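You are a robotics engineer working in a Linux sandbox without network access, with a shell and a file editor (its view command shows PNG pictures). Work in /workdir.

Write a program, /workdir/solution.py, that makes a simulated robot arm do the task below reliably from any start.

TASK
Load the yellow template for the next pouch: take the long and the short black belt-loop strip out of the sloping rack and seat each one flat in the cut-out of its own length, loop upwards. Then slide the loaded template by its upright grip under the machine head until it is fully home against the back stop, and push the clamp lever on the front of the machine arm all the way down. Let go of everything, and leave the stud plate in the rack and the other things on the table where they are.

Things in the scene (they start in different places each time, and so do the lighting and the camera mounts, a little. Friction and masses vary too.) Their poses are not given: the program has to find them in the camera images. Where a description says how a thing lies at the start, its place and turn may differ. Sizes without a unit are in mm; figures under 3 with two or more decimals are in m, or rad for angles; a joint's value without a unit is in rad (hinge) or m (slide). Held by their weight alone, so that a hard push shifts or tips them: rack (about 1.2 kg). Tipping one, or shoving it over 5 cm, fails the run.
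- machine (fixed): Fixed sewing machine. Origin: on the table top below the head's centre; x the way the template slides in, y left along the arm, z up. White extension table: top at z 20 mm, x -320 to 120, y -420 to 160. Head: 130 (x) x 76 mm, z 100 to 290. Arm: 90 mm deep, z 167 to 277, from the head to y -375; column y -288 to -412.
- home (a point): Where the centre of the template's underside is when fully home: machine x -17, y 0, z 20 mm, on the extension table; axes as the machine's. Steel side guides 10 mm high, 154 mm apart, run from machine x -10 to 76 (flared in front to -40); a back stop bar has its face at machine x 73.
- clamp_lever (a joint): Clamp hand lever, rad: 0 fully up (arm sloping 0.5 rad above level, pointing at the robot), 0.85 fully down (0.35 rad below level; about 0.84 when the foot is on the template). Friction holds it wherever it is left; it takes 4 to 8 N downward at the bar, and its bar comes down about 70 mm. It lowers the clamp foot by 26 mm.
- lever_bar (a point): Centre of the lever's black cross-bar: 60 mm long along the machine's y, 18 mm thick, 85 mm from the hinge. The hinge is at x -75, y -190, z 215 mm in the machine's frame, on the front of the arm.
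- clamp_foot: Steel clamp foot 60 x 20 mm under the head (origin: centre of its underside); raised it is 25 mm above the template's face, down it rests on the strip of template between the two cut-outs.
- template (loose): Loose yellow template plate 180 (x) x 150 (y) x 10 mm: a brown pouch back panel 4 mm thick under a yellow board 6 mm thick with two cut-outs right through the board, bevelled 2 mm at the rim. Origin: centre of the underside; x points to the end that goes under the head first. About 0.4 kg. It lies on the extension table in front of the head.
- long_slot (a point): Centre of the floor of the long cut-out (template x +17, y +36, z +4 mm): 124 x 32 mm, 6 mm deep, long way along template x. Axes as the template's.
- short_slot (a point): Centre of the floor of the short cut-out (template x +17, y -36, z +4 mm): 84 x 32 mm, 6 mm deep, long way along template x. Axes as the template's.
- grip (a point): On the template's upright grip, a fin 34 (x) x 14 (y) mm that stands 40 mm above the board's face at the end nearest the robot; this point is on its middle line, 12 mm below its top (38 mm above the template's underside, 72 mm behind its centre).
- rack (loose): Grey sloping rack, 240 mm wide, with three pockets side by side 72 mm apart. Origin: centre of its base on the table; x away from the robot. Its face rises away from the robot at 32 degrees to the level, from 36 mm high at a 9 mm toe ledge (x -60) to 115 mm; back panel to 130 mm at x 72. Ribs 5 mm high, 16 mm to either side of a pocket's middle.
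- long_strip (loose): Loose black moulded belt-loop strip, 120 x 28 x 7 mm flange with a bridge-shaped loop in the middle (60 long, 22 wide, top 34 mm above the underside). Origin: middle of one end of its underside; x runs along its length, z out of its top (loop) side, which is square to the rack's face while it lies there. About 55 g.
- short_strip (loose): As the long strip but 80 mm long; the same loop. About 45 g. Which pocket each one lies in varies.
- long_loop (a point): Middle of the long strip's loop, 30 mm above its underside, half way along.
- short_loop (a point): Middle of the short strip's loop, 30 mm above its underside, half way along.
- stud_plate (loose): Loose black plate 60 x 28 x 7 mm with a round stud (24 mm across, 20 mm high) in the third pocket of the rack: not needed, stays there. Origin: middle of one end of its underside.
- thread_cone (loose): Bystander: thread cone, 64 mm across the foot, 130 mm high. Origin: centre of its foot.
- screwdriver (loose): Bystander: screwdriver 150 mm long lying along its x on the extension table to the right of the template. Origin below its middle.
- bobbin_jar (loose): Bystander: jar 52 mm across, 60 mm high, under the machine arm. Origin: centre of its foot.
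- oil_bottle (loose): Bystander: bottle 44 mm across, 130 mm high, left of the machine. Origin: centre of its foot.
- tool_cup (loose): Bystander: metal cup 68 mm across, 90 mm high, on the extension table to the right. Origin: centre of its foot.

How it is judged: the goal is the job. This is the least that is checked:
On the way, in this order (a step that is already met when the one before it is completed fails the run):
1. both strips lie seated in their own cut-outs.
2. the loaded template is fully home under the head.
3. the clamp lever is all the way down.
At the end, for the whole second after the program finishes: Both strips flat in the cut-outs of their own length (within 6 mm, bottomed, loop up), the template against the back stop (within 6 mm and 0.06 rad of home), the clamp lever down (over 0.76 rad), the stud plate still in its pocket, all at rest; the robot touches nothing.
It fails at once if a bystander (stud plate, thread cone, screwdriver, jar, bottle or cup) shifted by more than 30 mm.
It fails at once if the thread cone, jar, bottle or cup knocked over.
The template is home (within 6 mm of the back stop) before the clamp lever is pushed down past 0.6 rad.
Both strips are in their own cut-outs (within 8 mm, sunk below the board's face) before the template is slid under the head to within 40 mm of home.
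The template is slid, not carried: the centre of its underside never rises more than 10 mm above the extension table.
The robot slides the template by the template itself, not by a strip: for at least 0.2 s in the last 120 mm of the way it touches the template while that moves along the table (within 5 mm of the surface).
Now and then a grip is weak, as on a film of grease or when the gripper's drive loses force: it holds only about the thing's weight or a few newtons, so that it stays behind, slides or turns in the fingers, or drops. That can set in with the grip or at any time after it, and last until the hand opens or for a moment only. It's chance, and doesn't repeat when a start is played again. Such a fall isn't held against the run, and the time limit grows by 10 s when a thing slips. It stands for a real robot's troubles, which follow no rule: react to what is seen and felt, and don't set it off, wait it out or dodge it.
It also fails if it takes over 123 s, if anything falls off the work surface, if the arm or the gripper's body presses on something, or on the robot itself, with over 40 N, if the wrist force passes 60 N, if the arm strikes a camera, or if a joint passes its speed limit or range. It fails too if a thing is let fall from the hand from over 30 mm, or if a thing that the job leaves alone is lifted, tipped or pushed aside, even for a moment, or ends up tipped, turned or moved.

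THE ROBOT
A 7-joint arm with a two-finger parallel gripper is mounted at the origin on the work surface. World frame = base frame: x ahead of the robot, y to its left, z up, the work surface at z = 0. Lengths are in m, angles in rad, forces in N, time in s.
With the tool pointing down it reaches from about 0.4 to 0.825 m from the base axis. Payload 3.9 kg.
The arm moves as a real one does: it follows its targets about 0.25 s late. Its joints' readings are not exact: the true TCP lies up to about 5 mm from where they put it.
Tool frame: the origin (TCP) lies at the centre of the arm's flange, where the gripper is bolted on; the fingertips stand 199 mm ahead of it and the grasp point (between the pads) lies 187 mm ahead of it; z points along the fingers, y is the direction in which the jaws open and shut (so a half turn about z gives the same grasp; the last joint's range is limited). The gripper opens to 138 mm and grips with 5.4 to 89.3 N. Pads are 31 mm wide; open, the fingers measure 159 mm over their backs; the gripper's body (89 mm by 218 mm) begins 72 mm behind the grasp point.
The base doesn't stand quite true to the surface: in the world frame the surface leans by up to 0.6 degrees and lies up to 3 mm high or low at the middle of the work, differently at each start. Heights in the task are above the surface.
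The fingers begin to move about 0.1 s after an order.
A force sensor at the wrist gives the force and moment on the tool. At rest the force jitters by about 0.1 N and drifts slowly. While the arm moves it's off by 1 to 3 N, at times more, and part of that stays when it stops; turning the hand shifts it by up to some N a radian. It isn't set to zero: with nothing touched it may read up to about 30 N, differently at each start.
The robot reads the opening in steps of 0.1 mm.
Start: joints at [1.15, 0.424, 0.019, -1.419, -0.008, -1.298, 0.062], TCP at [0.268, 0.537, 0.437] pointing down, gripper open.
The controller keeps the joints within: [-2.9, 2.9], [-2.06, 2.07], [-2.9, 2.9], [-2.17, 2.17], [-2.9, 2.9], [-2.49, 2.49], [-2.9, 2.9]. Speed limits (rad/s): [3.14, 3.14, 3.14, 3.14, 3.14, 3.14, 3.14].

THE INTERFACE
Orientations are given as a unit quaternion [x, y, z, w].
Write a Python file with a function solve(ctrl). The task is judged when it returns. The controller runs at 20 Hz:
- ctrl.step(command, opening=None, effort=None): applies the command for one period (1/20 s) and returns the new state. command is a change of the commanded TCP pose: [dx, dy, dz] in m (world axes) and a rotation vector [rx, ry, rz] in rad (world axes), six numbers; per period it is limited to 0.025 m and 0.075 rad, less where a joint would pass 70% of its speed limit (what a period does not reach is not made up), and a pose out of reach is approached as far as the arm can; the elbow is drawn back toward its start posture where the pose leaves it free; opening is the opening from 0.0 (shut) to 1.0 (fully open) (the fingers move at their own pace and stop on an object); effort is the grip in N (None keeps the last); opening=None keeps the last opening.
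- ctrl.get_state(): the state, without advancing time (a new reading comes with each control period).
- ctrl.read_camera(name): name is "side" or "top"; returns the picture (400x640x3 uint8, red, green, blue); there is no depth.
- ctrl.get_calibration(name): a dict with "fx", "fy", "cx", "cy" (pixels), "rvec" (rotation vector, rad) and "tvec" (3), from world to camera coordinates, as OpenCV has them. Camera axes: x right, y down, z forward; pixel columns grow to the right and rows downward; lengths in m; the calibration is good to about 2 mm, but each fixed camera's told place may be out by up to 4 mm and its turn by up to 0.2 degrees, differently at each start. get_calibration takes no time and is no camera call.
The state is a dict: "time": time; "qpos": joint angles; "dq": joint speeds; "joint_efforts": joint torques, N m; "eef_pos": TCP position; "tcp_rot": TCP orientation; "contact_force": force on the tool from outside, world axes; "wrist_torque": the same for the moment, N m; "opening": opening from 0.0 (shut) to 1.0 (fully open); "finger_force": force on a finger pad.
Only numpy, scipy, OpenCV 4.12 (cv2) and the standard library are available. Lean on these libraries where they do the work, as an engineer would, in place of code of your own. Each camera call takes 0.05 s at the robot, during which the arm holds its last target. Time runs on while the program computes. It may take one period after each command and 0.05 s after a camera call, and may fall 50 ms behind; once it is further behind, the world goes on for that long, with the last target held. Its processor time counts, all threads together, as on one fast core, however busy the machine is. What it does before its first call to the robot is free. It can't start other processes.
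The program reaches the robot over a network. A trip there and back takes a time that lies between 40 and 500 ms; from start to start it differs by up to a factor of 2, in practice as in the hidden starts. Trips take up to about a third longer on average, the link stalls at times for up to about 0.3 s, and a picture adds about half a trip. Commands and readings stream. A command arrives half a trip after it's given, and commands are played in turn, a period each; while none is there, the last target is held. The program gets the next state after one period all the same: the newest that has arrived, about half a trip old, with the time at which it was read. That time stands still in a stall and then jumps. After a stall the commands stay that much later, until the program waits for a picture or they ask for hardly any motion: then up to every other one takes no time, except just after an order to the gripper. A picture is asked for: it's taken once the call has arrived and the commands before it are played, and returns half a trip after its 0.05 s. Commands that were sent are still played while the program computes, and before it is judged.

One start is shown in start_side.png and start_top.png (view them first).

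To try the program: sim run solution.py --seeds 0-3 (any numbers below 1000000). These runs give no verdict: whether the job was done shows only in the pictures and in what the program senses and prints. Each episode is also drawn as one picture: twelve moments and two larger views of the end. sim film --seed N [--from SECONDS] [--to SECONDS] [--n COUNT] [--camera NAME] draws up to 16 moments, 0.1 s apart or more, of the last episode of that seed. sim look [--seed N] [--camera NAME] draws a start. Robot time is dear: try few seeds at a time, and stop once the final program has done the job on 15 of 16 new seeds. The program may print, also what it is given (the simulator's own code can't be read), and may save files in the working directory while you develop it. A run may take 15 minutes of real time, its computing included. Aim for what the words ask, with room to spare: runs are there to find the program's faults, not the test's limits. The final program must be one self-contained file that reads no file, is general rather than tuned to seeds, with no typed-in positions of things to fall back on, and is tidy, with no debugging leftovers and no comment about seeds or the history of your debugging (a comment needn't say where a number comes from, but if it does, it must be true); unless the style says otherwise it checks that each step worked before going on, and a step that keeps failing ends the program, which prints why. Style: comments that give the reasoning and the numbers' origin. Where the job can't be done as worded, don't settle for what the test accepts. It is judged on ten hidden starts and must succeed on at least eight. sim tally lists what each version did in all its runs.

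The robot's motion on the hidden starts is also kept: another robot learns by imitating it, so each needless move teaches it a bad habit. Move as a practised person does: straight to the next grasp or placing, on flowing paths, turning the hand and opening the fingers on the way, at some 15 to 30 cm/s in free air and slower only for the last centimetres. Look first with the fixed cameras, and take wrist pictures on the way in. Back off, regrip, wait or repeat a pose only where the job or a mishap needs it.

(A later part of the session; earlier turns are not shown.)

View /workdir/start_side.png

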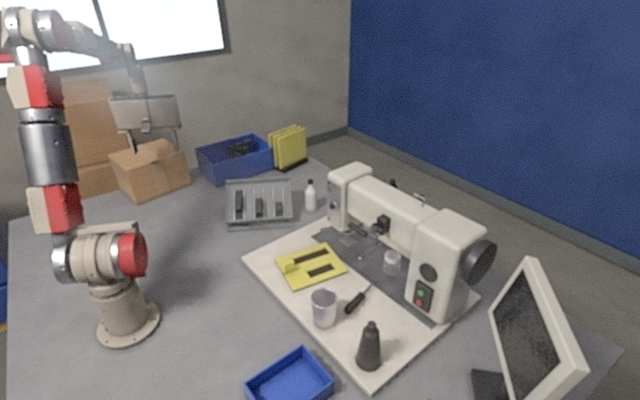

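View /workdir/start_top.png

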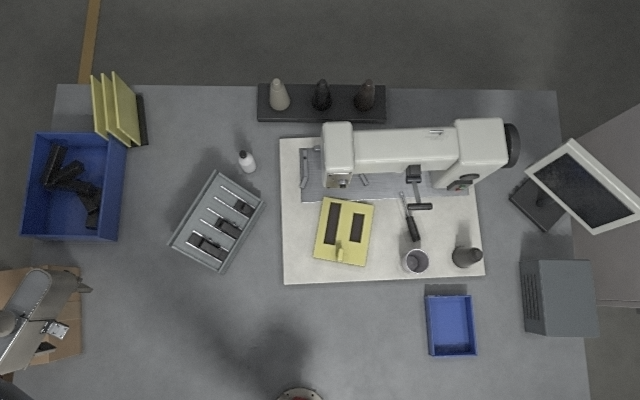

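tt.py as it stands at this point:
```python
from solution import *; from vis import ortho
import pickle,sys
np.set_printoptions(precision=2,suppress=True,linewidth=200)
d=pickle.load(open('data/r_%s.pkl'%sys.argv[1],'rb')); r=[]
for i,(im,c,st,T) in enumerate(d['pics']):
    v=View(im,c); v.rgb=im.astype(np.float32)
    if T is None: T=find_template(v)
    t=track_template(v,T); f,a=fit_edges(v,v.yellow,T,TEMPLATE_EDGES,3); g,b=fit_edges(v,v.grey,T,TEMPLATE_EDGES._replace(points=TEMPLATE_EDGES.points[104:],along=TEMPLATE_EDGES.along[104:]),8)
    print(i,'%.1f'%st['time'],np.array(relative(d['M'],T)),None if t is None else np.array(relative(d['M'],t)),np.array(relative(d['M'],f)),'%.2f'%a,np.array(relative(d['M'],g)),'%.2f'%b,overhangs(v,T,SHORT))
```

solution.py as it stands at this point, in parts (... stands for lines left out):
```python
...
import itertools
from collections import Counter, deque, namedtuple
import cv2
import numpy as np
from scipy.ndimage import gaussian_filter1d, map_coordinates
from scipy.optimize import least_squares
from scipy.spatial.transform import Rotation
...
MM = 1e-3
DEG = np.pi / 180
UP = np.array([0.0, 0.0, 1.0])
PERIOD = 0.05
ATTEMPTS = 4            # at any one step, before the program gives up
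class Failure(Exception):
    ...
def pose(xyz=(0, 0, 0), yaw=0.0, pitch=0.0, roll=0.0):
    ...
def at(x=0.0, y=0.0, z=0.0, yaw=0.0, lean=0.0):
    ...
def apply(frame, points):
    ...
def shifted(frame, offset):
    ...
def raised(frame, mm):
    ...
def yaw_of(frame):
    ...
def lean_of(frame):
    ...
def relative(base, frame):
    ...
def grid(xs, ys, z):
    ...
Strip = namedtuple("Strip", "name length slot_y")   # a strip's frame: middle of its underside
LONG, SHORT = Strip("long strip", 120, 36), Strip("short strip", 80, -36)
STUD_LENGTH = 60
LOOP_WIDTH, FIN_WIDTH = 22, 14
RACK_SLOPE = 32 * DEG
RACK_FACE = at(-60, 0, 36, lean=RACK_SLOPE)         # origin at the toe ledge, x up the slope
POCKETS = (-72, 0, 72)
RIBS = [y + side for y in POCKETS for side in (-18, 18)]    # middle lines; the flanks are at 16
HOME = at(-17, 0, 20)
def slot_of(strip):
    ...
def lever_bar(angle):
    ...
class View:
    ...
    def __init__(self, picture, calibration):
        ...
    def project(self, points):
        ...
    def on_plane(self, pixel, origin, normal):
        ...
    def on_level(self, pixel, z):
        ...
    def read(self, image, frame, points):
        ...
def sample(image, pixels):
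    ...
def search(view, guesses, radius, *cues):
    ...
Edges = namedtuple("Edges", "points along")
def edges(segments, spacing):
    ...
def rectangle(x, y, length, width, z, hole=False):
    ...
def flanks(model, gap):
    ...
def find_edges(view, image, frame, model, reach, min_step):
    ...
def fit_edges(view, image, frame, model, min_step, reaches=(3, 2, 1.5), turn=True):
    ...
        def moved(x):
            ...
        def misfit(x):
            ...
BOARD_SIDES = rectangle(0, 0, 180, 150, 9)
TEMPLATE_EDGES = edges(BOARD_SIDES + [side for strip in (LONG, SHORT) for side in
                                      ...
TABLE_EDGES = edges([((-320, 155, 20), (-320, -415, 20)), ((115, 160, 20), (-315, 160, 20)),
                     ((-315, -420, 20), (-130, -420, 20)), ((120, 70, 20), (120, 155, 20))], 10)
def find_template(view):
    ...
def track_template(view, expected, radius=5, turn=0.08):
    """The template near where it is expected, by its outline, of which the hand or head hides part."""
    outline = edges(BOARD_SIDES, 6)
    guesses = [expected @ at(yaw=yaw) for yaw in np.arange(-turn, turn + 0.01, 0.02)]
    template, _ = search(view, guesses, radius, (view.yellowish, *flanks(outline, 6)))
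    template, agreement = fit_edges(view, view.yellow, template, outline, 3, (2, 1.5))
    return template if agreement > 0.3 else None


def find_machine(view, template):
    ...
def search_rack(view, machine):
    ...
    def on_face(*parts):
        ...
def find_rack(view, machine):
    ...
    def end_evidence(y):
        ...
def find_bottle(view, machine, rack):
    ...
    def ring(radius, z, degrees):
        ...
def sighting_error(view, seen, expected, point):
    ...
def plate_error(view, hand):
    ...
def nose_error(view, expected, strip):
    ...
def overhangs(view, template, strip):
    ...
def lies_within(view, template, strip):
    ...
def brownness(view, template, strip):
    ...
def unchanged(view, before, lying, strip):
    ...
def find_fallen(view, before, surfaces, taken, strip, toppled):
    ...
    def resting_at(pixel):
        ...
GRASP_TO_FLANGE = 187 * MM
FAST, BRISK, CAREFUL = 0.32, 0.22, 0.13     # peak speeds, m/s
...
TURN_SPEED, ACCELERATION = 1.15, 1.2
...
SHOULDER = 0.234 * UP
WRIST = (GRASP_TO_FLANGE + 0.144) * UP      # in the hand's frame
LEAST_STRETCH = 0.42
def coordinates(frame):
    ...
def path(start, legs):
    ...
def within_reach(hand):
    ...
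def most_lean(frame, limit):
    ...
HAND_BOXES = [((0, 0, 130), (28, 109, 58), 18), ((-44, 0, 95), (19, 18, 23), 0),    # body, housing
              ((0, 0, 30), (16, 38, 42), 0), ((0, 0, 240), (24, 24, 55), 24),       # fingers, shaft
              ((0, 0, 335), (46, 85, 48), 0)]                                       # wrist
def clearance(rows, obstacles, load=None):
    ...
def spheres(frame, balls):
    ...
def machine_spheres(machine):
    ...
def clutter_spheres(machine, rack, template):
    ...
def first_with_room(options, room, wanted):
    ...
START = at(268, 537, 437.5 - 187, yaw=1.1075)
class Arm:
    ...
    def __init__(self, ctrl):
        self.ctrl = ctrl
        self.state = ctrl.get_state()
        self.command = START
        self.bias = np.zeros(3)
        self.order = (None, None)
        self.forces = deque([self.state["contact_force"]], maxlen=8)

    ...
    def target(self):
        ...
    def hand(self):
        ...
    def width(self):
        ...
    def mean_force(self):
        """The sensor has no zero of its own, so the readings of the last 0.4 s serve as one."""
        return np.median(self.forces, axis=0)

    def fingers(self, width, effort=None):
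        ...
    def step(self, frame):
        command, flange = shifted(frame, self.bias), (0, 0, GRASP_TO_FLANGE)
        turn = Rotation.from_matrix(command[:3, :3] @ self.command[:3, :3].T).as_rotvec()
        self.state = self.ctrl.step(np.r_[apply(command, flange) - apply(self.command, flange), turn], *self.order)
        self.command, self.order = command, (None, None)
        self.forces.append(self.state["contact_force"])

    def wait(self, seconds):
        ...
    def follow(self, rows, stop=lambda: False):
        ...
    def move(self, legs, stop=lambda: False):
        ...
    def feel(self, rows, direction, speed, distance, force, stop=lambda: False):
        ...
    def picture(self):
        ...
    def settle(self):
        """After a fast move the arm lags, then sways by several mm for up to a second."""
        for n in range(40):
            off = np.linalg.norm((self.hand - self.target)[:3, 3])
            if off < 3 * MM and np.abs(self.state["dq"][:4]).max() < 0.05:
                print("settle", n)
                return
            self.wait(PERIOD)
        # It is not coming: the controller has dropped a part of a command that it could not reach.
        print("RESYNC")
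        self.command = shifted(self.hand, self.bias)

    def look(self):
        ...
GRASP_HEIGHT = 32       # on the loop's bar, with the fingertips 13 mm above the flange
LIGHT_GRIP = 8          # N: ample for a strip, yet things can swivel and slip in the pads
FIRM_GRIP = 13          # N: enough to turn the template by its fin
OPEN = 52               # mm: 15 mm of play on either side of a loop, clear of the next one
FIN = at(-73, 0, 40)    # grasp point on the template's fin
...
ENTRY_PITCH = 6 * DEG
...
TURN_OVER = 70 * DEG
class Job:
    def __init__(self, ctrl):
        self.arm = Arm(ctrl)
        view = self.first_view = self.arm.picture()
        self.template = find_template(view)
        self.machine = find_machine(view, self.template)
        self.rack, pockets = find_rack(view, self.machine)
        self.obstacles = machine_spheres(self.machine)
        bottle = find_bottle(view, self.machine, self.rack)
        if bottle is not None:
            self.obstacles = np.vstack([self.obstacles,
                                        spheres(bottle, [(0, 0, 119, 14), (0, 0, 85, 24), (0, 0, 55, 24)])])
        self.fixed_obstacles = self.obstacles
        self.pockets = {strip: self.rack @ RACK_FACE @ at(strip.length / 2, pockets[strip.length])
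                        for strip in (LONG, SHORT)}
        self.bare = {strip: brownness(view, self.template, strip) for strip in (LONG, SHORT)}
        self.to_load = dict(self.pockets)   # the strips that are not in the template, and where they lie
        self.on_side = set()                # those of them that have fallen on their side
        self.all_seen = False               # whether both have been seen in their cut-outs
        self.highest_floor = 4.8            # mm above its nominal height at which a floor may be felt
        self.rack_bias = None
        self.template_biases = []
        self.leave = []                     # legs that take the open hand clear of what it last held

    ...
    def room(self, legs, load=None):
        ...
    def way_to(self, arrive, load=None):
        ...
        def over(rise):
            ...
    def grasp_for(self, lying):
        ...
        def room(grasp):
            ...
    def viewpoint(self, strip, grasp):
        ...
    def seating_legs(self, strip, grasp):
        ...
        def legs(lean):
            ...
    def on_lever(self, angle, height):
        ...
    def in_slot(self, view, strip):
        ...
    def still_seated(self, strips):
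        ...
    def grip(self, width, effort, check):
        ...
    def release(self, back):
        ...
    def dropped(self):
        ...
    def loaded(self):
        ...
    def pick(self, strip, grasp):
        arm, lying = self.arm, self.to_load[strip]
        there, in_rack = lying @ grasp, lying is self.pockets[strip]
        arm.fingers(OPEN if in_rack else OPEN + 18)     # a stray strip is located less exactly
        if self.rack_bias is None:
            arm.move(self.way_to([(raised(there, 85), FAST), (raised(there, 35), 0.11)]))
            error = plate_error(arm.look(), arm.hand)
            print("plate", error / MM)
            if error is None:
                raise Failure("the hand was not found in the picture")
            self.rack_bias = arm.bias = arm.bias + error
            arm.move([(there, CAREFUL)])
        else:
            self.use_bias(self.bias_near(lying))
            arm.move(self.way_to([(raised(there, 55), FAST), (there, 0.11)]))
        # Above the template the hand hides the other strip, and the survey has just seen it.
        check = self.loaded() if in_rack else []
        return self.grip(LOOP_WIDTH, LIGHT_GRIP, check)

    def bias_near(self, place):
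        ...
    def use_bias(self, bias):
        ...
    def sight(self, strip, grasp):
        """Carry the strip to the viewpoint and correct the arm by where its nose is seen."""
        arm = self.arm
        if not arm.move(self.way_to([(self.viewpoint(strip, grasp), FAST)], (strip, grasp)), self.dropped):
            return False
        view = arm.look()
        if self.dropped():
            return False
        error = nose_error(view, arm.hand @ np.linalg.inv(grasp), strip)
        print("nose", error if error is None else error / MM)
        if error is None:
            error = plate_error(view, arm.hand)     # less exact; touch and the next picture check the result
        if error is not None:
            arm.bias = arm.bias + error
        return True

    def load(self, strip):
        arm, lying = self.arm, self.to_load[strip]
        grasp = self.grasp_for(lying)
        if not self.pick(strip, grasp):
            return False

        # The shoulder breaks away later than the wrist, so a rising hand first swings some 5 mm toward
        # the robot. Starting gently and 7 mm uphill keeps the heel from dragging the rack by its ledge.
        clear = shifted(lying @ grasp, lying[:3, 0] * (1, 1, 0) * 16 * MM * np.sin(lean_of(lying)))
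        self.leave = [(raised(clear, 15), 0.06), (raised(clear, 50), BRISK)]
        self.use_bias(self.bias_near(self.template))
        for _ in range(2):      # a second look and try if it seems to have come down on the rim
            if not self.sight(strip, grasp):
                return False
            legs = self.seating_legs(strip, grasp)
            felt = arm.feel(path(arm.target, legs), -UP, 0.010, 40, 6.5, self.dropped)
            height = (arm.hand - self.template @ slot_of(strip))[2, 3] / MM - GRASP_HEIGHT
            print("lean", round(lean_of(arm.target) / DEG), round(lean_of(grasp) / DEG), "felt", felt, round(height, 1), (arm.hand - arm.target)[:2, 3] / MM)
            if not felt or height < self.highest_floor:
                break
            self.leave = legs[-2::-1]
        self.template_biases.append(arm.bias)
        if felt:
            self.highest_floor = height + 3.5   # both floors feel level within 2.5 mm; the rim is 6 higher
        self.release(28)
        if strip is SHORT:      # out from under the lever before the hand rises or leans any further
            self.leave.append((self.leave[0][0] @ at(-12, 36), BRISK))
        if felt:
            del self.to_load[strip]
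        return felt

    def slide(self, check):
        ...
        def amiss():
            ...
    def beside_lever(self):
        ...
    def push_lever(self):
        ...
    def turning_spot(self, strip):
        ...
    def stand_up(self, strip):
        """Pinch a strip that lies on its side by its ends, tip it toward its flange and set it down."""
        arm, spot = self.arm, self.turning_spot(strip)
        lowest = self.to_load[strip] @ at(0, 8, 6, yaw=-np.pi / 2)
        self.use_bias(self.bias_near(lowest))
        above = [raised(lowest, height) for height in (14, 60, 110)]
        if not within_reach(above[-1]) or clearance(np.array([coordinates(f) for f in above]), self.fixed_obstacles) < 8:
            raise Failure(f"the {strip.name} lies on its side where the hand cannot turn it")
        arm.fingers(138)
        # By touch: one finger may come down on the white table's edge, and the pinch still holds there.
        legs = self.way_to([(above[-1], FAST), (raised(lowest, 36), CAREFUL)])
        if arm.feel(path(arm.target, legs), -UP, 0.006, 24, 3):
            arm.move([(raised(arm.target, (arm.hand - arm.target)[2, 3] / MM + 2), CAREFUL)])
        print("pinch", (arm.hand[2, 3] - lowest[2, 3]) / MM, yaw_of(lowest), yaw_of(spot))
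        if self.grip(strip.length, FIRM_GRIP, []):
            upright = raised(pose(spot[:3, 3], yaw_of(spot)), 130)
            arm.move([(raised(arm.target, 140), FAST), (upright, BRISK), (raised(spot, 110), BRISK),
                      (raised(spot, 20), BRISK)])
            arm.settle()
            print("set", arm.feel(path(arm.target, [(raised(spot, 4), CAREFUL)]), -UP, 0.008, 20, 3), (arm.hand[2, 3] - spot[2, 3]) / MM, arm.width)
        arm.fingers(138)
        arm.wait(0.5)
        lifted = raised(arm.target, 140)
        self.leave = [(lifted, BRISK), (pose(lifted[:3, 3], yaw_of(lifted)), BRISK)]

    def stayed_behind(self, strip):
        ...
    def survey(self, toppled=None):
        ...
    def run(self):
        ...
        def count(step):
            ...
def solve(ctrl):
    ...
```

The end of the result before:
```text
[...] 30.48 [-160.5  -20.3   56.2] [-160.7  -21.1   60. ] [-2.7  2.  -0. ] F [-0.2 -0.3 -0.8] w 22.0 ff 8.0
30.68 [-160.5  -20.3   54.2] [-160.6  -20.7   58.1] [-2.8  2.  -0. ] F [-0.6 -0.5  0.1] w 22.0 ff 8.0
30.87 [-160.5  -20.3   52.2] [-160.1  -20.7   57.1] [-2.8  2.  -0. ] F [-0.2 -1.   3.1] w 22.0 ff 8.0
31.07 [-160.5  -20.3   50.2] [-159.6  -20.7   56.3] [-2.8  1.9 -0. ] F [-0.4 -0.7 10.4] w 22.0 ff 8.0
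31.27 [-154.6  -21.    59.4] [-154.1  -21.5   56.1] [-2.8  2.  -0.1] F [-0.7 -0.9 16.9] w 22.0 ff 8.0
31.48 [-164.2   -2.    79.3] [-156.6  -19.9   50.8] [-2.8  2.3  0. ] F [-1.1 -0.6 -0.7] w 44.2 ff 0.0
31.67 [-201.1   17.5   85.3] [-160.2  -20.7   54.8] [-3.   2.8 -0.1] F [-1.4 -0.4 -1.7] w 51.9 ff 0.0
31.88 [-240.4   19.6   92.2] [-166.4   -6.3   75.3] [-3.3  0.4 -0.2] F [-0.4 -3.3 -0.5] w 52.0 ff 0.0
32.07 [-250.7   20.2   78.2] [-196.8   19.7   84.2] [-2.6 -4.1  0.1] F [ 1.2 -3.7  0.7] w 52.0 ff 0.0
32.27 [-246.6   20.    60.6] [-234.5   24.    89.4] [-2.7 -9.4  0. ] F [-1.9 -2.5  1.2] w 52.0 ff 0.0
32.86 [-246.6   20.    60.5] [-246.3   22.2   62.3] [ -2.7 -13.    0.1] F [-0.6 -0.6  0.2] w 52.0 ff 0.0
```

```bash
cd /workdir && python3 - <<'E'
s=open('solution.py').read()
def rep(a,b):
    global s
    assert s.count(a)==1,(s.count(a),a); s=s.replace(a,b)
a=s.index("        for _ in range(2):      # a second look"); b=s.index("        self.release(28)")
s=s[:a]+'''        if not self.sight(strip, grasp):
            return False
        felt = arm.feel(path(arm.target, self.seating_legs(strip, grasp)), -UP, 0.010, 40, 6.5, self.dropped)
        print("lean", round(lean_of(arm.target) / DEG), round(lean_of(grasp) / DEG), "felt", felt, round((arm.hand[2, 3] - self.template[2, 3]) / MM - 4 - GRASP_HEIGHT, 1))
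'''+s[b:]
rep("            arm.bias = arm.bias + error\n        return True","            arm.bias = arm.bias + error\n        self.template_biases.append(arm.bias)\n        return True")
rep("touch and the next picture check the result","the next picture checks the result")
rep("        self.highest_floor = 4.8            # mm above its nominal height at which a floor may be felt\n","")
rep('''        self.forces = deque([self.state["contact_force"]], maxlen=8)
''','''        self.history = deque([self.state], maxlen=8)
''')
rep("np.median(self.forces, axis=0)",'np.median([state["contact_force"] for state in self.history], axis=0)')
rep('''        self.forces.append(self.state["contact_force"])''','''        self.history.append(self.state)''')
rep('''            off = np.linalg.norm((self.hand - self.target)[:3, 3])
            if off < 3 * MM and np.abs(self.state["dq"][:4]).max() < 0.05:
''','''            off = np.linalg.norm((self.hand - self.target)[:3, 3])
            earlier = self.history[-2]
            moved = np.linalg.norm(self.state["eef_pos"] - earlier["eef_pos"])
            if off < 2.5 * MM and moved < 0.015 * (self.state["time"] - earlier["time"]):   # under 15 mm/s
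''')
rep('''    template, agreement = fit_edges(view, view.yellow, template, outline, 3, (2, 1.5))
    return template if agreement > 0.3 else None''','''    template, agreement = fit_edges(view, view.yellow, template, outline, 3, (2, 1.5))
    if agreement < 0.3:
        return None
    return fit_edges(view, view.yellow, template, TEMPLATE_EDGES, 3, (1.5,))[0]    # the cut-outs steady the fit''')
open('solution.py','w').write(s)
E
cat > hm.py <<'E'
from solution import *
import pickle,glob
np.set_printoptions(precision=2,suppress=True,linewidth=200)
for f in sorted(glob.glob('data/r_*')):
    d=pickle.load(open(f,'rb')); v=View(*d['pics'][-2][:2]); H=d['M']@HOME
    t=track_template(v,H); outline = edges(BOARD_SIDES, 6)
    if t is not None:
        o,a=fit_edges(v,v.yellow,t,outline,3,(2,1.5)); print(f,np.array(relative(H,t)),np.array(relative(H,o)),'%.2f'%a)
    else: print(f,None)
E
python3 hm.py; python3 tt.py 97326 | cut -c1-62
```

```text
data/r_2325.pkl [ 0.24 -0.39  0.01] [ 0.1  -0.24  0.01] 0.70
data/r_94356.pkl [-0.88  2.5   0.01] [-0.76  2.3   0.01] 0.59
data/r_95211.pkl [-0.87  0.13  0.01] [-0.93  0.25  0.01] 0.71
data/r_95505.pkl [ 0.21 -0.96  0.01] [ 0.31 -0.96  0.01] 0.71
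data/r_96059.pkl [-1.7  -0.77  0.  ] [-1.78 -0.66  0.  ] 0.70
data/r_96474.pkl None
data/r_96668.pkl [-0.87  2.09  0.  ] [-0.85  1.85 -0.  ] 0.71
data/r_96762.pkl [-0.9   0.43  0.01] [-1.15  0.11  0.01] 0.61
data/r_97232.pkl [-0.23 -0.84 -0.  ] [-0.16 -0.59  0.  ] 0.71
data/r_97326.pkl [0.17 0.59 0.02] [0.06 0.75 0.01] 0.54
data/r_98329.pkl None
0 0.4 [-172.37  -17.24    0.03] [-172.37  -17.23    0.03] [-17
1 4.5 [-172.37  -17.24    0.03] [-172.26  -17.2     0.03] [-17
2 9.8 [-172.37  -17.24    0.03] [-172.02  -17.17    0.03] [-17
3 16.4 [-172.37  -17.24    0.03] [-172.6   -18.65    0.03] [-1
4 20.4 [-172.36  -18.62    0.03] [-172.3   -18.45    0.02] [-1
5 28.5 [-171.22  -18.45    0.02] [-172.07  -18.72    0.02] [-1
6 35.2 [-171.22  -18.45    0.02] [-172.34  -18.65    0.03] [-1
7 39.4 [-171.87  -18.93    0.02] [-172.08  -18.6     0.02] [-1
8 45.1 [-171.87  -18.93    0.02] [-184.08  -17.12   -0.02] [-1
9 50.3 [-171.87  -18.93    0.02] [-182.42  -17.2    -0.01] [-1
10 54.9 [-182.14  -17.04   -0.02] [-183.38  -16.96   -0.01] [-
11 62.6 [-183.32  -17.05   -0.01] [-183.69  -16.85   -0.01] [-
12 67.5 [-183.32  -17.05   -0.01] [-182.93  -16.2    -0.03] [-
13 72.8 [-182.46  -15.86   -0.03] [-164.13   -0.08   -0.01] [8
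14 82.2 [-141.56   -0.12   -0.01] None [-135.51   -2.98    0.0
15 85.3 [-141.56   -0.12   -0.01] None [-135.13   -3.65    0.0
```

```bash
cd /workdir && cp solution.py dbg_version.py && python3 - <<'E'
import re
s=open('solution.py').read()
def rep(a,b):
    global s
    assert s.count(a)==1,(s.count(a),a); s=s.replace(a,b)
rep('''            print("set", arm.feel(path(arm.target, [(raised(spot, 4), CAREFUL)]), -UP, 0.008, 20, 3), (arm.hand[2, 3] - spot[2, 3]) / MM, arm.width)
''','''            arm.feel(path(arm.target, [(raised(spot, 4), CAREFUL)]), -UP, 0.008, 20, 3)
''')
s='\n'.join(l for l in s.split('\n') if not re.match(r'\s*print\("',l))
rep("for n in range(40):","for _ in range(40):")
open('solution.py','w').write(s)
E
sed -n '/^# -* the arm$/,$p' solution.py; awk 'length>118{print FILENAME":"FNR": "length}' solution.py
```

```text
# ------------------------------------------------------------------------ the arm

# The controller's target begins at the task's start pose (yaw from the given joint angles);
# the first readings lie a few mm off it.
START = at(268, 537, 437.5 - 187, yaw=1.1075)


class Arm:
    """Streams hand poses. Frames are as the camera sees them; bias turns them into the arm's."""

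    def __init__(self, ctrl):
        self.ctrl = ctrl
        self.state = ctrl.get_state()
        self.command = START
        self.bias = np.zeros(3)
        self.order = (None, None)
        self.history = deque([self.state], maxlen=8)

    @property
    def target(self):
        return shifted(self.command, -self.bias)

    @property
    def hand(self):
        tool = pose(self.state["eef_pos"] - self.bias)
        tool[:3, :3] = Rotation.from_quat(self.state["tcp_rot"]).as_matrix() @ np.diag([1, -1, -1])
        return tool @ pose((0, 0, -GRASP_TO_FLANGE))

    @property
    def width(self):
        return self.state["opening"] * 138

    def mean_force(self):
        """The sensor has no zero of its own, so the readings of the last 0.4 s serve as one."""
        return np.median([state["contact_force"] for state in self.history], axis=0)

    def fingers(self, width, effort=None):
        """Order an opening (mm) with the next step."""
        self.order = (width / 138, effort)

    def step(self, frame):
        command, flange = shifted(frame, self.bias), (0, 0, GRASP_TO_FLANGE)
        turn = Rotation.from_matrix(command[:3, :3] @ self.command[:3, :3].T).as_rotvec()
        self.state = self.ctrl.step(np.r_[apply(command, flange) - apply(self.command, flange), turn], *self.order)
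        self.command, self.order = command, (None, None)
        self.history.append(self.state)

    def wait(self, seconds):
        for _ in range(round(seconds / PERIOD)):
            self.step(self.target)

    def follow(self, rows, stop=lambda: False):
        """True if the path was run to its end, False if stop() cut it short."""
        for row in rows:
            self.step(pose(row[:3], *row[3:]))
            if stop():
                return False
        return True

    def move(self, legs, stop=lambda: False):
        return self.follow(path(self.target, legs), stop)

    def feel(self, rows, direction, speed, distance, force, stop=lambda: False):
        """Run a path that flows into a creep of up to distance (mm); True if it met this force.

        A force is felt about 0.5 s after the command that caused it and the arm is stiff
        (about 7 N/mm), so only a creep of about 1 cm/s keeps the overshoot light.
        """
        blend, late = 4, 10     # periods: of creep within the path, and of waiting for the last readings
        creep = np.r_[np.arange(0, distance * MM, speed * PERIOD), np.full(late, distance * MM)]
        end = rows[-1, :3]
        rows = np.vstack([rows, np.tile(rows[-1], (len(creep) - blend, 1))])
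        rows[-len(creep):, :3] += np.outer(creep, direction)
        zero, creeping = self.mean_force(), False
        for row in rows:
            self.step(pose(row[:3], *row[3:]))
            if not creeping and (self.hand[:3, 3] - end) @ direction > -6 * MM:
                zero, creeping = self.mean_force(), True    # what resisted on the way does not count
            if (zero - self.state["contact_force"]) @ direction > (force if creeping else force + 12):
                return True
            if stop():
                break
        return False

    def picture(self):
        view = View(self.ctrl.read_camera("top"), self.ctrl.get_calibration("top"))
        self.state = self.ctrl.get_state()
        return view

    def settle(self):
        """After a fast move the arm lags, then sways by several mm for up to a second."""
        for _ in range(40):
            off = np.linalg.norm((self.hand - self.target)[:3, 3])
            earlier = self.history[-2]
            moved = np.linalg.norm(self.state["eef_pos"] - earlier["eef_pos"])
            if off < 2.5 * MM and moved < 0.015 * (self.state["time"] - earlier["time"]):   # under 15 mm/s
                return
            self.wait(PERIOD)
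        # It is not coming: the controller has dropped a part of a command that it could not reach.
        self.command = shifted(self.hand, self.bias)

    def look(self):
        """A picture of the hand. No reading comes at that very moment, so it has to be at rest."""
        self.settle()
        return self.picture()


# ------------------------------------------------------------------------ the job

GRASP_HEIGHT = 32       # on the loop's bar, with the fingertips 13 mm above the flange
LIGHT_GRIP = 8          # N: ample for a strip, yet things can swivel and slip in the pads
FIRM_GRIP = 13          # N: enough to turn the template by its fin
OPEN = 52               # mm: 15 mm of play on either side of a loop, clear of the next one
FIN = at(-73, 0, 40)    # grasp point on the template's fin
# A strip goes in with its heel a little low: that leaves room between the hand and the
# machine's head, and the heel finds the cut-out first.
ENTRY_PITCH = 6 * DEG
# On its side a strip lies 96 degrees from upright; let go at less than about 45 it falls on its flange.
TURN_OVER = 70 * DEG


class Job:
    def __init__(self, ctrl):
        self.arm = Arm(ctrl)
        view = self.first_view = self.arm.picture()
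        self.template = find_template(view)
        self.machine = find_machine(view, self.template)
        self.rack, pockets = find_rack(view, self.machine)
        self.obstacles = machine_spheres(self.machine)
        bottle = find_bottle(view, self.machine, self.rack)
        if bottle is not None:
            self.obstacles = np.vstack([self.obstacles,
                                        spheres(bottle, [(0, 0, 119, 14), (0, 0, 85, 24), (0, 0, 55, 24)])])
        self.fixed_obstacles = self.obstacles
        self.pockets = {strip: self.rack @ RACK_FACE @ at(strip.length / 2, pockets[strip.length])
                        for strip in (LONG, SHORT)}
        self.bare = {strip: brownness(view, self.template, strip) for strip in (LONG, SHORT)}
        self.to_load = dict(self.pockets)   # the strips that are not in the template, and where they lie
        self.on_side = set()                # those of them that have fallen on their side
        self.all_seen = False               # whether both have been seen in their cut-outs
        self.rack_bias = None
        self.template_biases = []
        self.leave = []                     # legs that take the open hand clear of what it last held

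    # ---- planning

    def room(self, legs, load=None):
        return clearance(path(self.arm.target, legs)[::2], self.obstacles, load)

    def way_to(self, arrive, load=None):
        """Join the way out to these legs, going no higher than it takes to pass the obstacles."""
        leave, self.leave = self.leave, []
        first, (last, speed) = leave[-1][0] if leave else self.arm.target, arrive[0]

        def over(rise):
            top = max(first[2, 3], last[2, 3]) / MM + rise
            return (leave[:-1] + [(raised(first, top - first[2, 3] / MM), FAST),
                                  (raised(last, top - last[2, 3] / MM), speed)] + arrive)

        ends = clearance(np.array([coordinates(self.arm.target)] + [coordinates(f) for f, _ in leave + arrive]),
                         self.obstacles, load)
        return first_with_room([leave + arrive] + [over(rise) for rise in (20, 45, 70, 100)],
                               lambda legs: self.room(legs, load), min(15, ends - 3))

    def grasp_for(self, lying):
        """The hand in the strip's frame: square to it, unless reach or an obstacle call for a lean."""
        def room(grasp):
            poses = [raised(lying @ grasp, lift) for lift in (0, 25, 50)]
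            if not all(map(within_reach, poses)):
                return -np.inf
            return clearance(np.array([coordinates(p) for p in poses]), self.obstacles)

        leans = np.radians([0, -4, 4, -8, 8, -12, 12, -16, -20, -24, -28])
        grasp = first_with_room([at(z=GRASP_HEIGHT, lean=lean) for lean in leans], room, 10)
        if room(grasp) < 0:
            raise Failure("a strip lies where the hand cannot get at it")
        return grasp

    def viewpoint(self, strip, grasp):
        """Hand pose on the way in at which the camera sees the strip's nose against a light ground.

        That is above the template's left edge, with the nose short of the grey steel bed
        (machine x -85), and with the hand leaning back out of the camera's line of sight.
        """
        x = min(17, -112 - strip.length / 2 - relative(self.machine, self.template @ at(0, 87))[0])
        ground = 10 if strip is LONG else 38    # the short strip goes on over the other's loop
        place = self.template @ at(x, 87, ground + 12 + GRASP_HEIGHT)
        lean = most_lean(raised(place, 15), 20 * DEG)
        return raised(place, strip.length / 2 * abs(np.sin(lean - lean_of(grasp)))) @ at(lean=lean)

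    def seating_legs(self, strip, grasp):
        """From the viewpoint to just above the cut-out, with a lean that clears the head and the lever."""
        slot = self.template @ slot_of(strip) @ at(z=GRASP_HEIGHT)

        def legs(lean):
            pitch = lean - lean_of(grasp)
            # Coming down flat, the strip swivels in the pads and its low end slides outward.
            # That end may stick instead, so it is aimed no more than 1.5 mm inside its place.
            slide = GRASP_HEIGHT * abs(np.sin(pitch)) + strip.length / 2 * (1 - np.cos(pitch))
            seat = slot @ at(-np.sign(pitch) * max(slide - 1.5, 0), lean=lean)
            low = strip.length / 2 * abs(np.sin(pitch))
            down = [(raised(seat, low + 20), CAREFUL), (raised(seat, low + 10), 0.05)]
            if strip is LONG:
                return down
            return [(raised(seat @ at(0, 25), low + 44), BRISK)] + down

        # More than 14 degrees either way would bring the body down to the height of the cup.
        leans = np.arange(most_lean(slot, 14 * DEG), -14.1 * DEG, -2 * DEG)
        leans = sorted(leans, key=lambda lean: abs(lean - lean_of(grasp) - ENTRY_PITCH))
        return first_with_room(map(legs, leans), lambda way: self.room(way, (strip, grasp)), 7)

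    def on_lever(self, angle, height):
        """Shut fingertips at a height above the bar, midway along its 10 mm of travel in x.

        The lean keeps their front edge off the lever's rod, which slopes up when it is down.
        """
        return self.machine @ at(-155, -190, lever_bar(angle)[2] + 9 + 12 + height, lean=10 * DEG)

    # ---- steps; each returns whether it worked

    def in_slot(self, view, strip):
        """A strip takes 0.04 or more off the floor's brownness, the hand's shadow less than 0.01."""
        return self.bare[strip] - brownness(view, self.template, strip) > 0.025

    def still_seated(self, strips):
        """Look at the template, which may have been nudged, and at the strips last put into it."""
        view = self.arm.picture()
        template = track_template(view, self.template)
        if template is None:
            return False
        self.template = template
        return all(self.in_slot(view, strip) and lies_within(view, template, strip) for strip in strips)

    def grip(self, width, effort, check):
        """Shut the fingers once the arm has settled; that moment serves to check strips already placed."""
        arm = self.arm
        if check and not self.still_seated(check):
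            return False
        arm.settle()
        arm.fingers(0, effort)
        for _ in range(30):
            arm.wait(PERIOD)
            if arm.width < width + 1.5:
                break
        return abs(arm.width - width) < 1.5

    def release(self, back):
        """Open, and note the leg that will take the fingers back mm along the tool."""
        if self.arm.width > FIN_WIDTH - 4:      # empty, they may have slid in between the loops
            self.arm.fingers(OPEN)
            self.arm.wait(PERIOD)               # enough: the fingers answer sooner than the arm does
        self.leave = [(self.arm.target @ at(z=back), BRISK)]

    def dropped(self):
        return self.arm.width < LOOP_WIDTH - 4

    def loaded(self):
        return [strip for strip in (LONG, SHORT) if strip not in self.to_load]

    def pick(self, strip, grasp):
        arm, lying = self.arm, self.to_load[strip]
        there, in_rack = lying @ grasp, lying is self.pockets[strip]
        arm.fingers(OPEN if in_rack else OPEN + 18)     # a stray strip is located less exactly
        if self.rack_bias is None:
            arm.move(self.way_to([(raised(there, 85), FAST), (raised(there, 35), 0.11)]))
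            error = plate_error(arm.look(), arm.hand)
            if error is None:
                raise Failure("the hand was not found in the picture")
            self.rack_bias = arm.bias = arm.bias + error
            arm.move([(there, CAREFUL)])
        else:
            self.use_bias(self.bias_near(lying))
            arm.move(self.way_to([(raised(there, 55), FAST), (there, 0.11)]))
        # Above the template the hand hides the other strip, and the survey has just seen it.
        check = self.loaded() if in_rack else []
        return self.grip(LOOP_WIDTH, LIGHT_GRIP, check)

    def bias_near(self, place):
        """The correction that was measured nearest to a place: at the template or at the rack."""
        if self.template_biases and relative(self.machine, place)[1] < 160:
            return np.median(self.template_biases, axis=0)
        return self.rack_bias

    def use_bias(self, bias):
        """Change the arm's correction without changing the way out."""
        self.leave = [(shifted(frame, self.arm.bias - bias), speed) for frame, speed in self.leave]
        self.arm.bias = bias

    def sight(self, strip, grasp):
        """Carry the strip to the viewpoint and correct the arm by where its nose is seen."""
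        arm = self.arm
        if not arm.move(self.way_to([(self.viewpoint(strip, grasp), FAST)], (strip, grasp)), self.dropped):
            return False
        view = arm.look()
        if self.dropped():
            return False
        error = nose_error(view, arm.hand @ np.linalg.inv(grasp), strip)
        if error is None:
            error = plate_error(view, arm.hand)     # less exact; the next picture checks the result
        if error is not None:
            arm.bias = arm.bias + error
        self.template_biases.append(arm.bias)
        return True

    def load(self, strip):
        arm, lying = self.arm, self.to_load[strip]
        grasp = self.grasp_for(lying)
        if not self.pick(strip, grasp):
            return False

        # The shoulder breaks away later than the wrist, so a rising hand first swings some 5 mm toward
        # the robot. Starting gently and 7 mm uphill keeps the heel from dragging the rack by its ledge.
        clear = shifted(lying @ grasp, lying[:3, 0] * (1, 1, 0) * 16 * MM * np.sin(lean_of(lying)))
        self.leave = [(raised(clear, 15), 0.06), (raised(clear, 50), BRISK)]
        self.use_bias(self.bias_near(self.template))
        if not self.sight(strip, grasp):
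            return False
        felt = arm.feel(path(arm.target, self.seating_legs(strip, grasp)), -UP, 0.010, 40, 6.5, self.dropped)
        self.release(28)
        if strip is SHORT:      # out from under the lever before the hand rises or leans any further
            self.leave.append((self.leave[0][0] @ at(-12, 36), BRISK))
        if felt:
            del self.to_load[strip]
        return felt

    def slide(self, check):
        """Square the template up in front of the guides, then push it to the stop."""
        arm = self.arm
        self.use_bias(self.bias_near(self.template))
        x, y, yaw = relative(self.machine, self.template)
        # At home the hand must lean 24 degrees to clear the head's knob. Near the robot the
        # elbow does not allow that, so the pads swivel on the fin during the push.
        fin = self.template @ FIN
        lean = most_lean(fin, (14 if x < -120 else 24) * DEG)
        fin = fin @ at(lean=lean)
        arm.fingers(OPEN)
        arm.move(self.way_to([(fin @ at(z=36), BRISK), (fin, CAREFUL)]))
        if not self.grip(FIN_WIDTH, FIRM_GRIP, check):
            return False
        self.all_seen = True

        zero = arm.mean_force()
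        home = self.machine @ HOME @ at(-3) @ FIN

        def amiss():
            jammed = np.linalg.norm((arm.state["contact_force"] - zero)[:2]) > 22
            return jammed or abs(arm.width - FIN_WIDTH) > 4 or relative(home, arm.hand)[0] > 11

        # A corner catches on the guides' flare (machine x -40) unless the template is in line by
        # then. The arm trails sideways, so that is finished with the front 20 mm short of it.
        held = True
        if abs(y) > 3 or abs(yaw) > 0.03:
            square = self.machine @ at(-150, 0, 20) @ FIN
            held = arm.move([(square @ at(lean=most_lean(square, lean)), 0.09)], amiss)
        rows = path(arm.target, [(home @ at(lean=most_lean(home, 24 * DEG)), 0.15)])
        start = len(rows) // 4
        felt = False
        if held and arm.follow(rows[:start], amiss):
            arm.fingers(0, LIGHT_GRIP)
            felt = arm.feel(rows[start:], self.machine[:3, 0], 0.014, 24, 5, amiss)
        if felt:    # the target is by now about 12 mm past the stop; let go like that, the hand would lunge
            arm.move([(shifted(arm.target, -7 * MM * self.machine[:3, 0]), BRISK)])
        self.release(50)

        # On to the lever; from above it the camera sees how far the template has really gone.
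        rows = path(arm.target, self.leave + [(self.beside_lever(), FAST), (self.on_lever(0, 20), FAST)])
        arm.follow(rows[:len(rows) // 2])
        arm.fingers(0, FIRM_GRIP)
        arm.follow(rows[len(rows) // 2:])
        self.leave = [(self.beside_lever(), FAST)]
        view = arm.picture()
        at_home = track_template(view, self.machine @ HOME)
        if at_home is not None:
            x, y, yaw = relative(self.machine @ HOME, at_home)
            if abs(x) < 3.5 and abs(y) < 4.5 and abs(yaw) < 0.04:   # the task allows 6 mm and 0.06
                return True
        self.template = track_template(view, self.machine @ at(-100, 0, 20), 40, 0.4)
        if self.template is None:
            raise Failure("the template was lost from view")
        return False

    def beside_lever(self):
        """High enough for the gripper's body to pass over the raised lever, and back from the head."""
        return self.machine @ at(-170, -25, 295, lean=10 * DEG)

    def push_lever(self):
        """Down to the stop; the lever itself resists with less than the 9 N that end the push."""
        arm = self.arm
        felt = arm.feel(path(arm.target, [(self.on_lever(0.84, 4), CAREFUL)]), -UP, 0.008, 20, 7)
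        short_by = (arm.hand - self.on_lever(0.84, 0))[2, 3] / MM
        done = felt and abs(short_by) < 8   # heights are known to about that
        arm.move([(raised(arm.target, 45) if done else self.on_lever(0, 20), BRISK)])
        return done

    def turning_spot(self, strip):
        """Hand pose for setting down a strip that has been turned: the roomiest one left of the template."""
        fingers = (strip._replace(length=165), at(yaw=np.pi / 2))   # the open hand is that wide
        room, spot = 2, None
        for x, y in itertools.product(range(-300, -139, 32), (95, 125, 205, 235, 265)):
            ground = self.machine @ at(x, y, 20 if y < 160 else 0)
            on_template = np.all(np.abs(relative(self.template, ground)[:2]) < (130, 115))
            if on_template or not within_reach(raised(ground, GRASP_HEIGHT)):
                continue
            for heading in np.arctan2(ground[1, 3], ground[0, 3]) + np.array([-1.7, -1.2, -0.7, 0.7, 1.2, 1.7]):
                hand = pose(ground[:3, 3], heading) @ at(z=28, lean=-TURN_OVER)
                here = clearance(coordinates(hand)[None], self.obstacles, fingers)
                if here > room and within_reach(hand):
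                    room, spot = here, hand
        if spot is None:
            raise Failure(f"there is no room to stand the {strip.name} up")
        return spot

    def stand_up(self, strip):
        """Pinch a strip that lies on its side by its ends, tip it toward its flange and set it down."""
        arm, spot = self.arm, self.turning_spot(strip)
        lowest = self.to_load[strip] @ at(0, 8, 6, yaw=-np.pi / 2)
        self.use_bias(self.bias_near(lowest))
        above = [raised(lowest, height) for height in (14, 60, 110)]
        if not within_reach(above[-1]) or clearance(np.array([coordinates(f) for f in above]), self.fixed_obstacles) < 8:
            raise Failure(f"the {strip.name} lies on its side where the hand cannot turn it")
        arm.fingers(138)
        # By touch: one finger may come down on the white table's edge, and the pinch still holds there.
        legs = self.way_to([(above[-1], FAST), (raised(lowest, 36), CAREFUL)])
        if arm.feel(path(arm.target, legs), -UP, 0.006, 24, 3):
            arm.move([(raised(arm.target, (arm.hand - arm.target)[2, 3] / MM + 2), CAREFUL)])
        if self.grip(strip.length, FIRM_GRIP, []):
            upright = raised(pose(spot[:3, 3], yaw_of(spot)), 130)
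            arm.move([(raised(arm.target, 140), FAST), (upright, BRISK), (raised(spot, 110), BRISK),
                      (raised(spot, 20), BRISK)])
            arm.settle()
            arm.feel(path(arm.target, [(raised(spot, 4), CAREFUL)]), -UP, 0.008, 20, 3)
        arm.fingers(138)
        arm.wait(0.5)
        lifted = raised(arm.target, 140)
        self.leave = [(lifted, BRISK), (pose(lifted[:3, 3], yaw_of(lifted)), BRISK)]

    def stayed_behind(self, strip):
        """The commonest slip: the hand came away empty and the strip is still in its pocket."""
        if not self.dropped() or self.to_load[strip] is not self.pockets[strip]:
            return False
        return unchanged(self.arm.picture(), self.first_view, self.pockets[strip], strip)

    def survey(self, toppled=None):
        """After a mishap: let go, clear the camera's view and find the template and the strips."""
        arm = self.arm
        if not self.leave:
            self.release(45)
        self.leave.append((raised(self.leave[-1][0], 30), BRISK))
        arm.move(self.way_to([(START, FAST)]))
        view = arm.look()
        self.template = track_template(view, self.template, 12, 0.2)
        if self.template is None:
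            raise Failure("the template was lost from view")
        surfaces = [(self.rack @ RACK_FACE @ at(z=3), (0, 150), (-120, 120)),
                    (self.template @ at(z=8), (-90, 90), (-75, 75)),
                    (self.machine @ at(z=20), (-320, 0), (-150, 160)),
                    (self.machine, (-400, 100), (160, 600))]
        seated = [strip for strip in (LONG, SHORT)
                  if self.in_slot(view, strip) and lies_within(view, self.template, strip)]
        taken = [self.template @ slot_of(strip) for strip in seated]
        self.to_load, self.on_side = {}, set()
        for strip in {LONG, SHORT}.difference(seated):
            if self.in_slot(view, strip) and strip is not toppled:
                # On the rim. A side that is out of the measurement's range counts as 8 mm.
                sides = np.nan_to_num(overhangs(view, self.template, strip), nan=8)
                right, front, left, rear = np.maximum(sides, 0)
                lying = self.template @ slot_of(strip) @ at(front - rear, left - right, 3)
            elif unchanged(view, self.first_view, self.pockets[strip], strip):
                lying = self.pockets[strip]
            else:
                lying, on_side = find_fallen(view, self.first_view, surfaces, taken, strip, strip is toppled)
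                if lying is None:
                    raise Failure(f"the {strip.name} was not found")
                if on_side:
                    self.on_side.add(strip)
            self.to_load[strip] = lying
        self.obstacles = self.fixed_obstacles
        if self.on_side:
            self.obstacles = np.vstack([self.obstacles, clutter_spheres(self.machine, self.rack, self.template)])

    def run(self):
        tries = Counter()

        def count(step):
            tries[step] += 1
            if tries[step] > ATTEMPTS:
                raise Failure(f"{step} failed {ATTEMPTS} times")

        while True:
            if self.on_side:
                strip = self.on_side.pop()
                count(f"standing the {strip.name} up")
                self.stand_up(strip)
                self.survey()
            elif self.to_load:
                strip = max(self.to_load, key=lambda strip: strip.length)
                count(f"loading the {strip.name}")
                if not self.load(strip) and not self.stayed_behind(strip):
                    too_wide = LOOP_WIDTH + 3 < self.arm.width < OPEN - 5   # that is not the loop
                    self.survey(toppled=strip if too_wide else None)
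            else:
                count("sliding the template home")
                if self.slide([] if self.all_seen else [SHORT]):
                    break
                if not self.all_seen:
                    self.survey()
        while True:
            count("pushing the lever down")
            if self.push_lever():
                return


def solve(ctrl):
    try:
        Job(ctrl).run()
    except Failure as failure:
        print(f"Stopped: {failure}.")
solution.py:337: 119
solution.py:1019: 121
```

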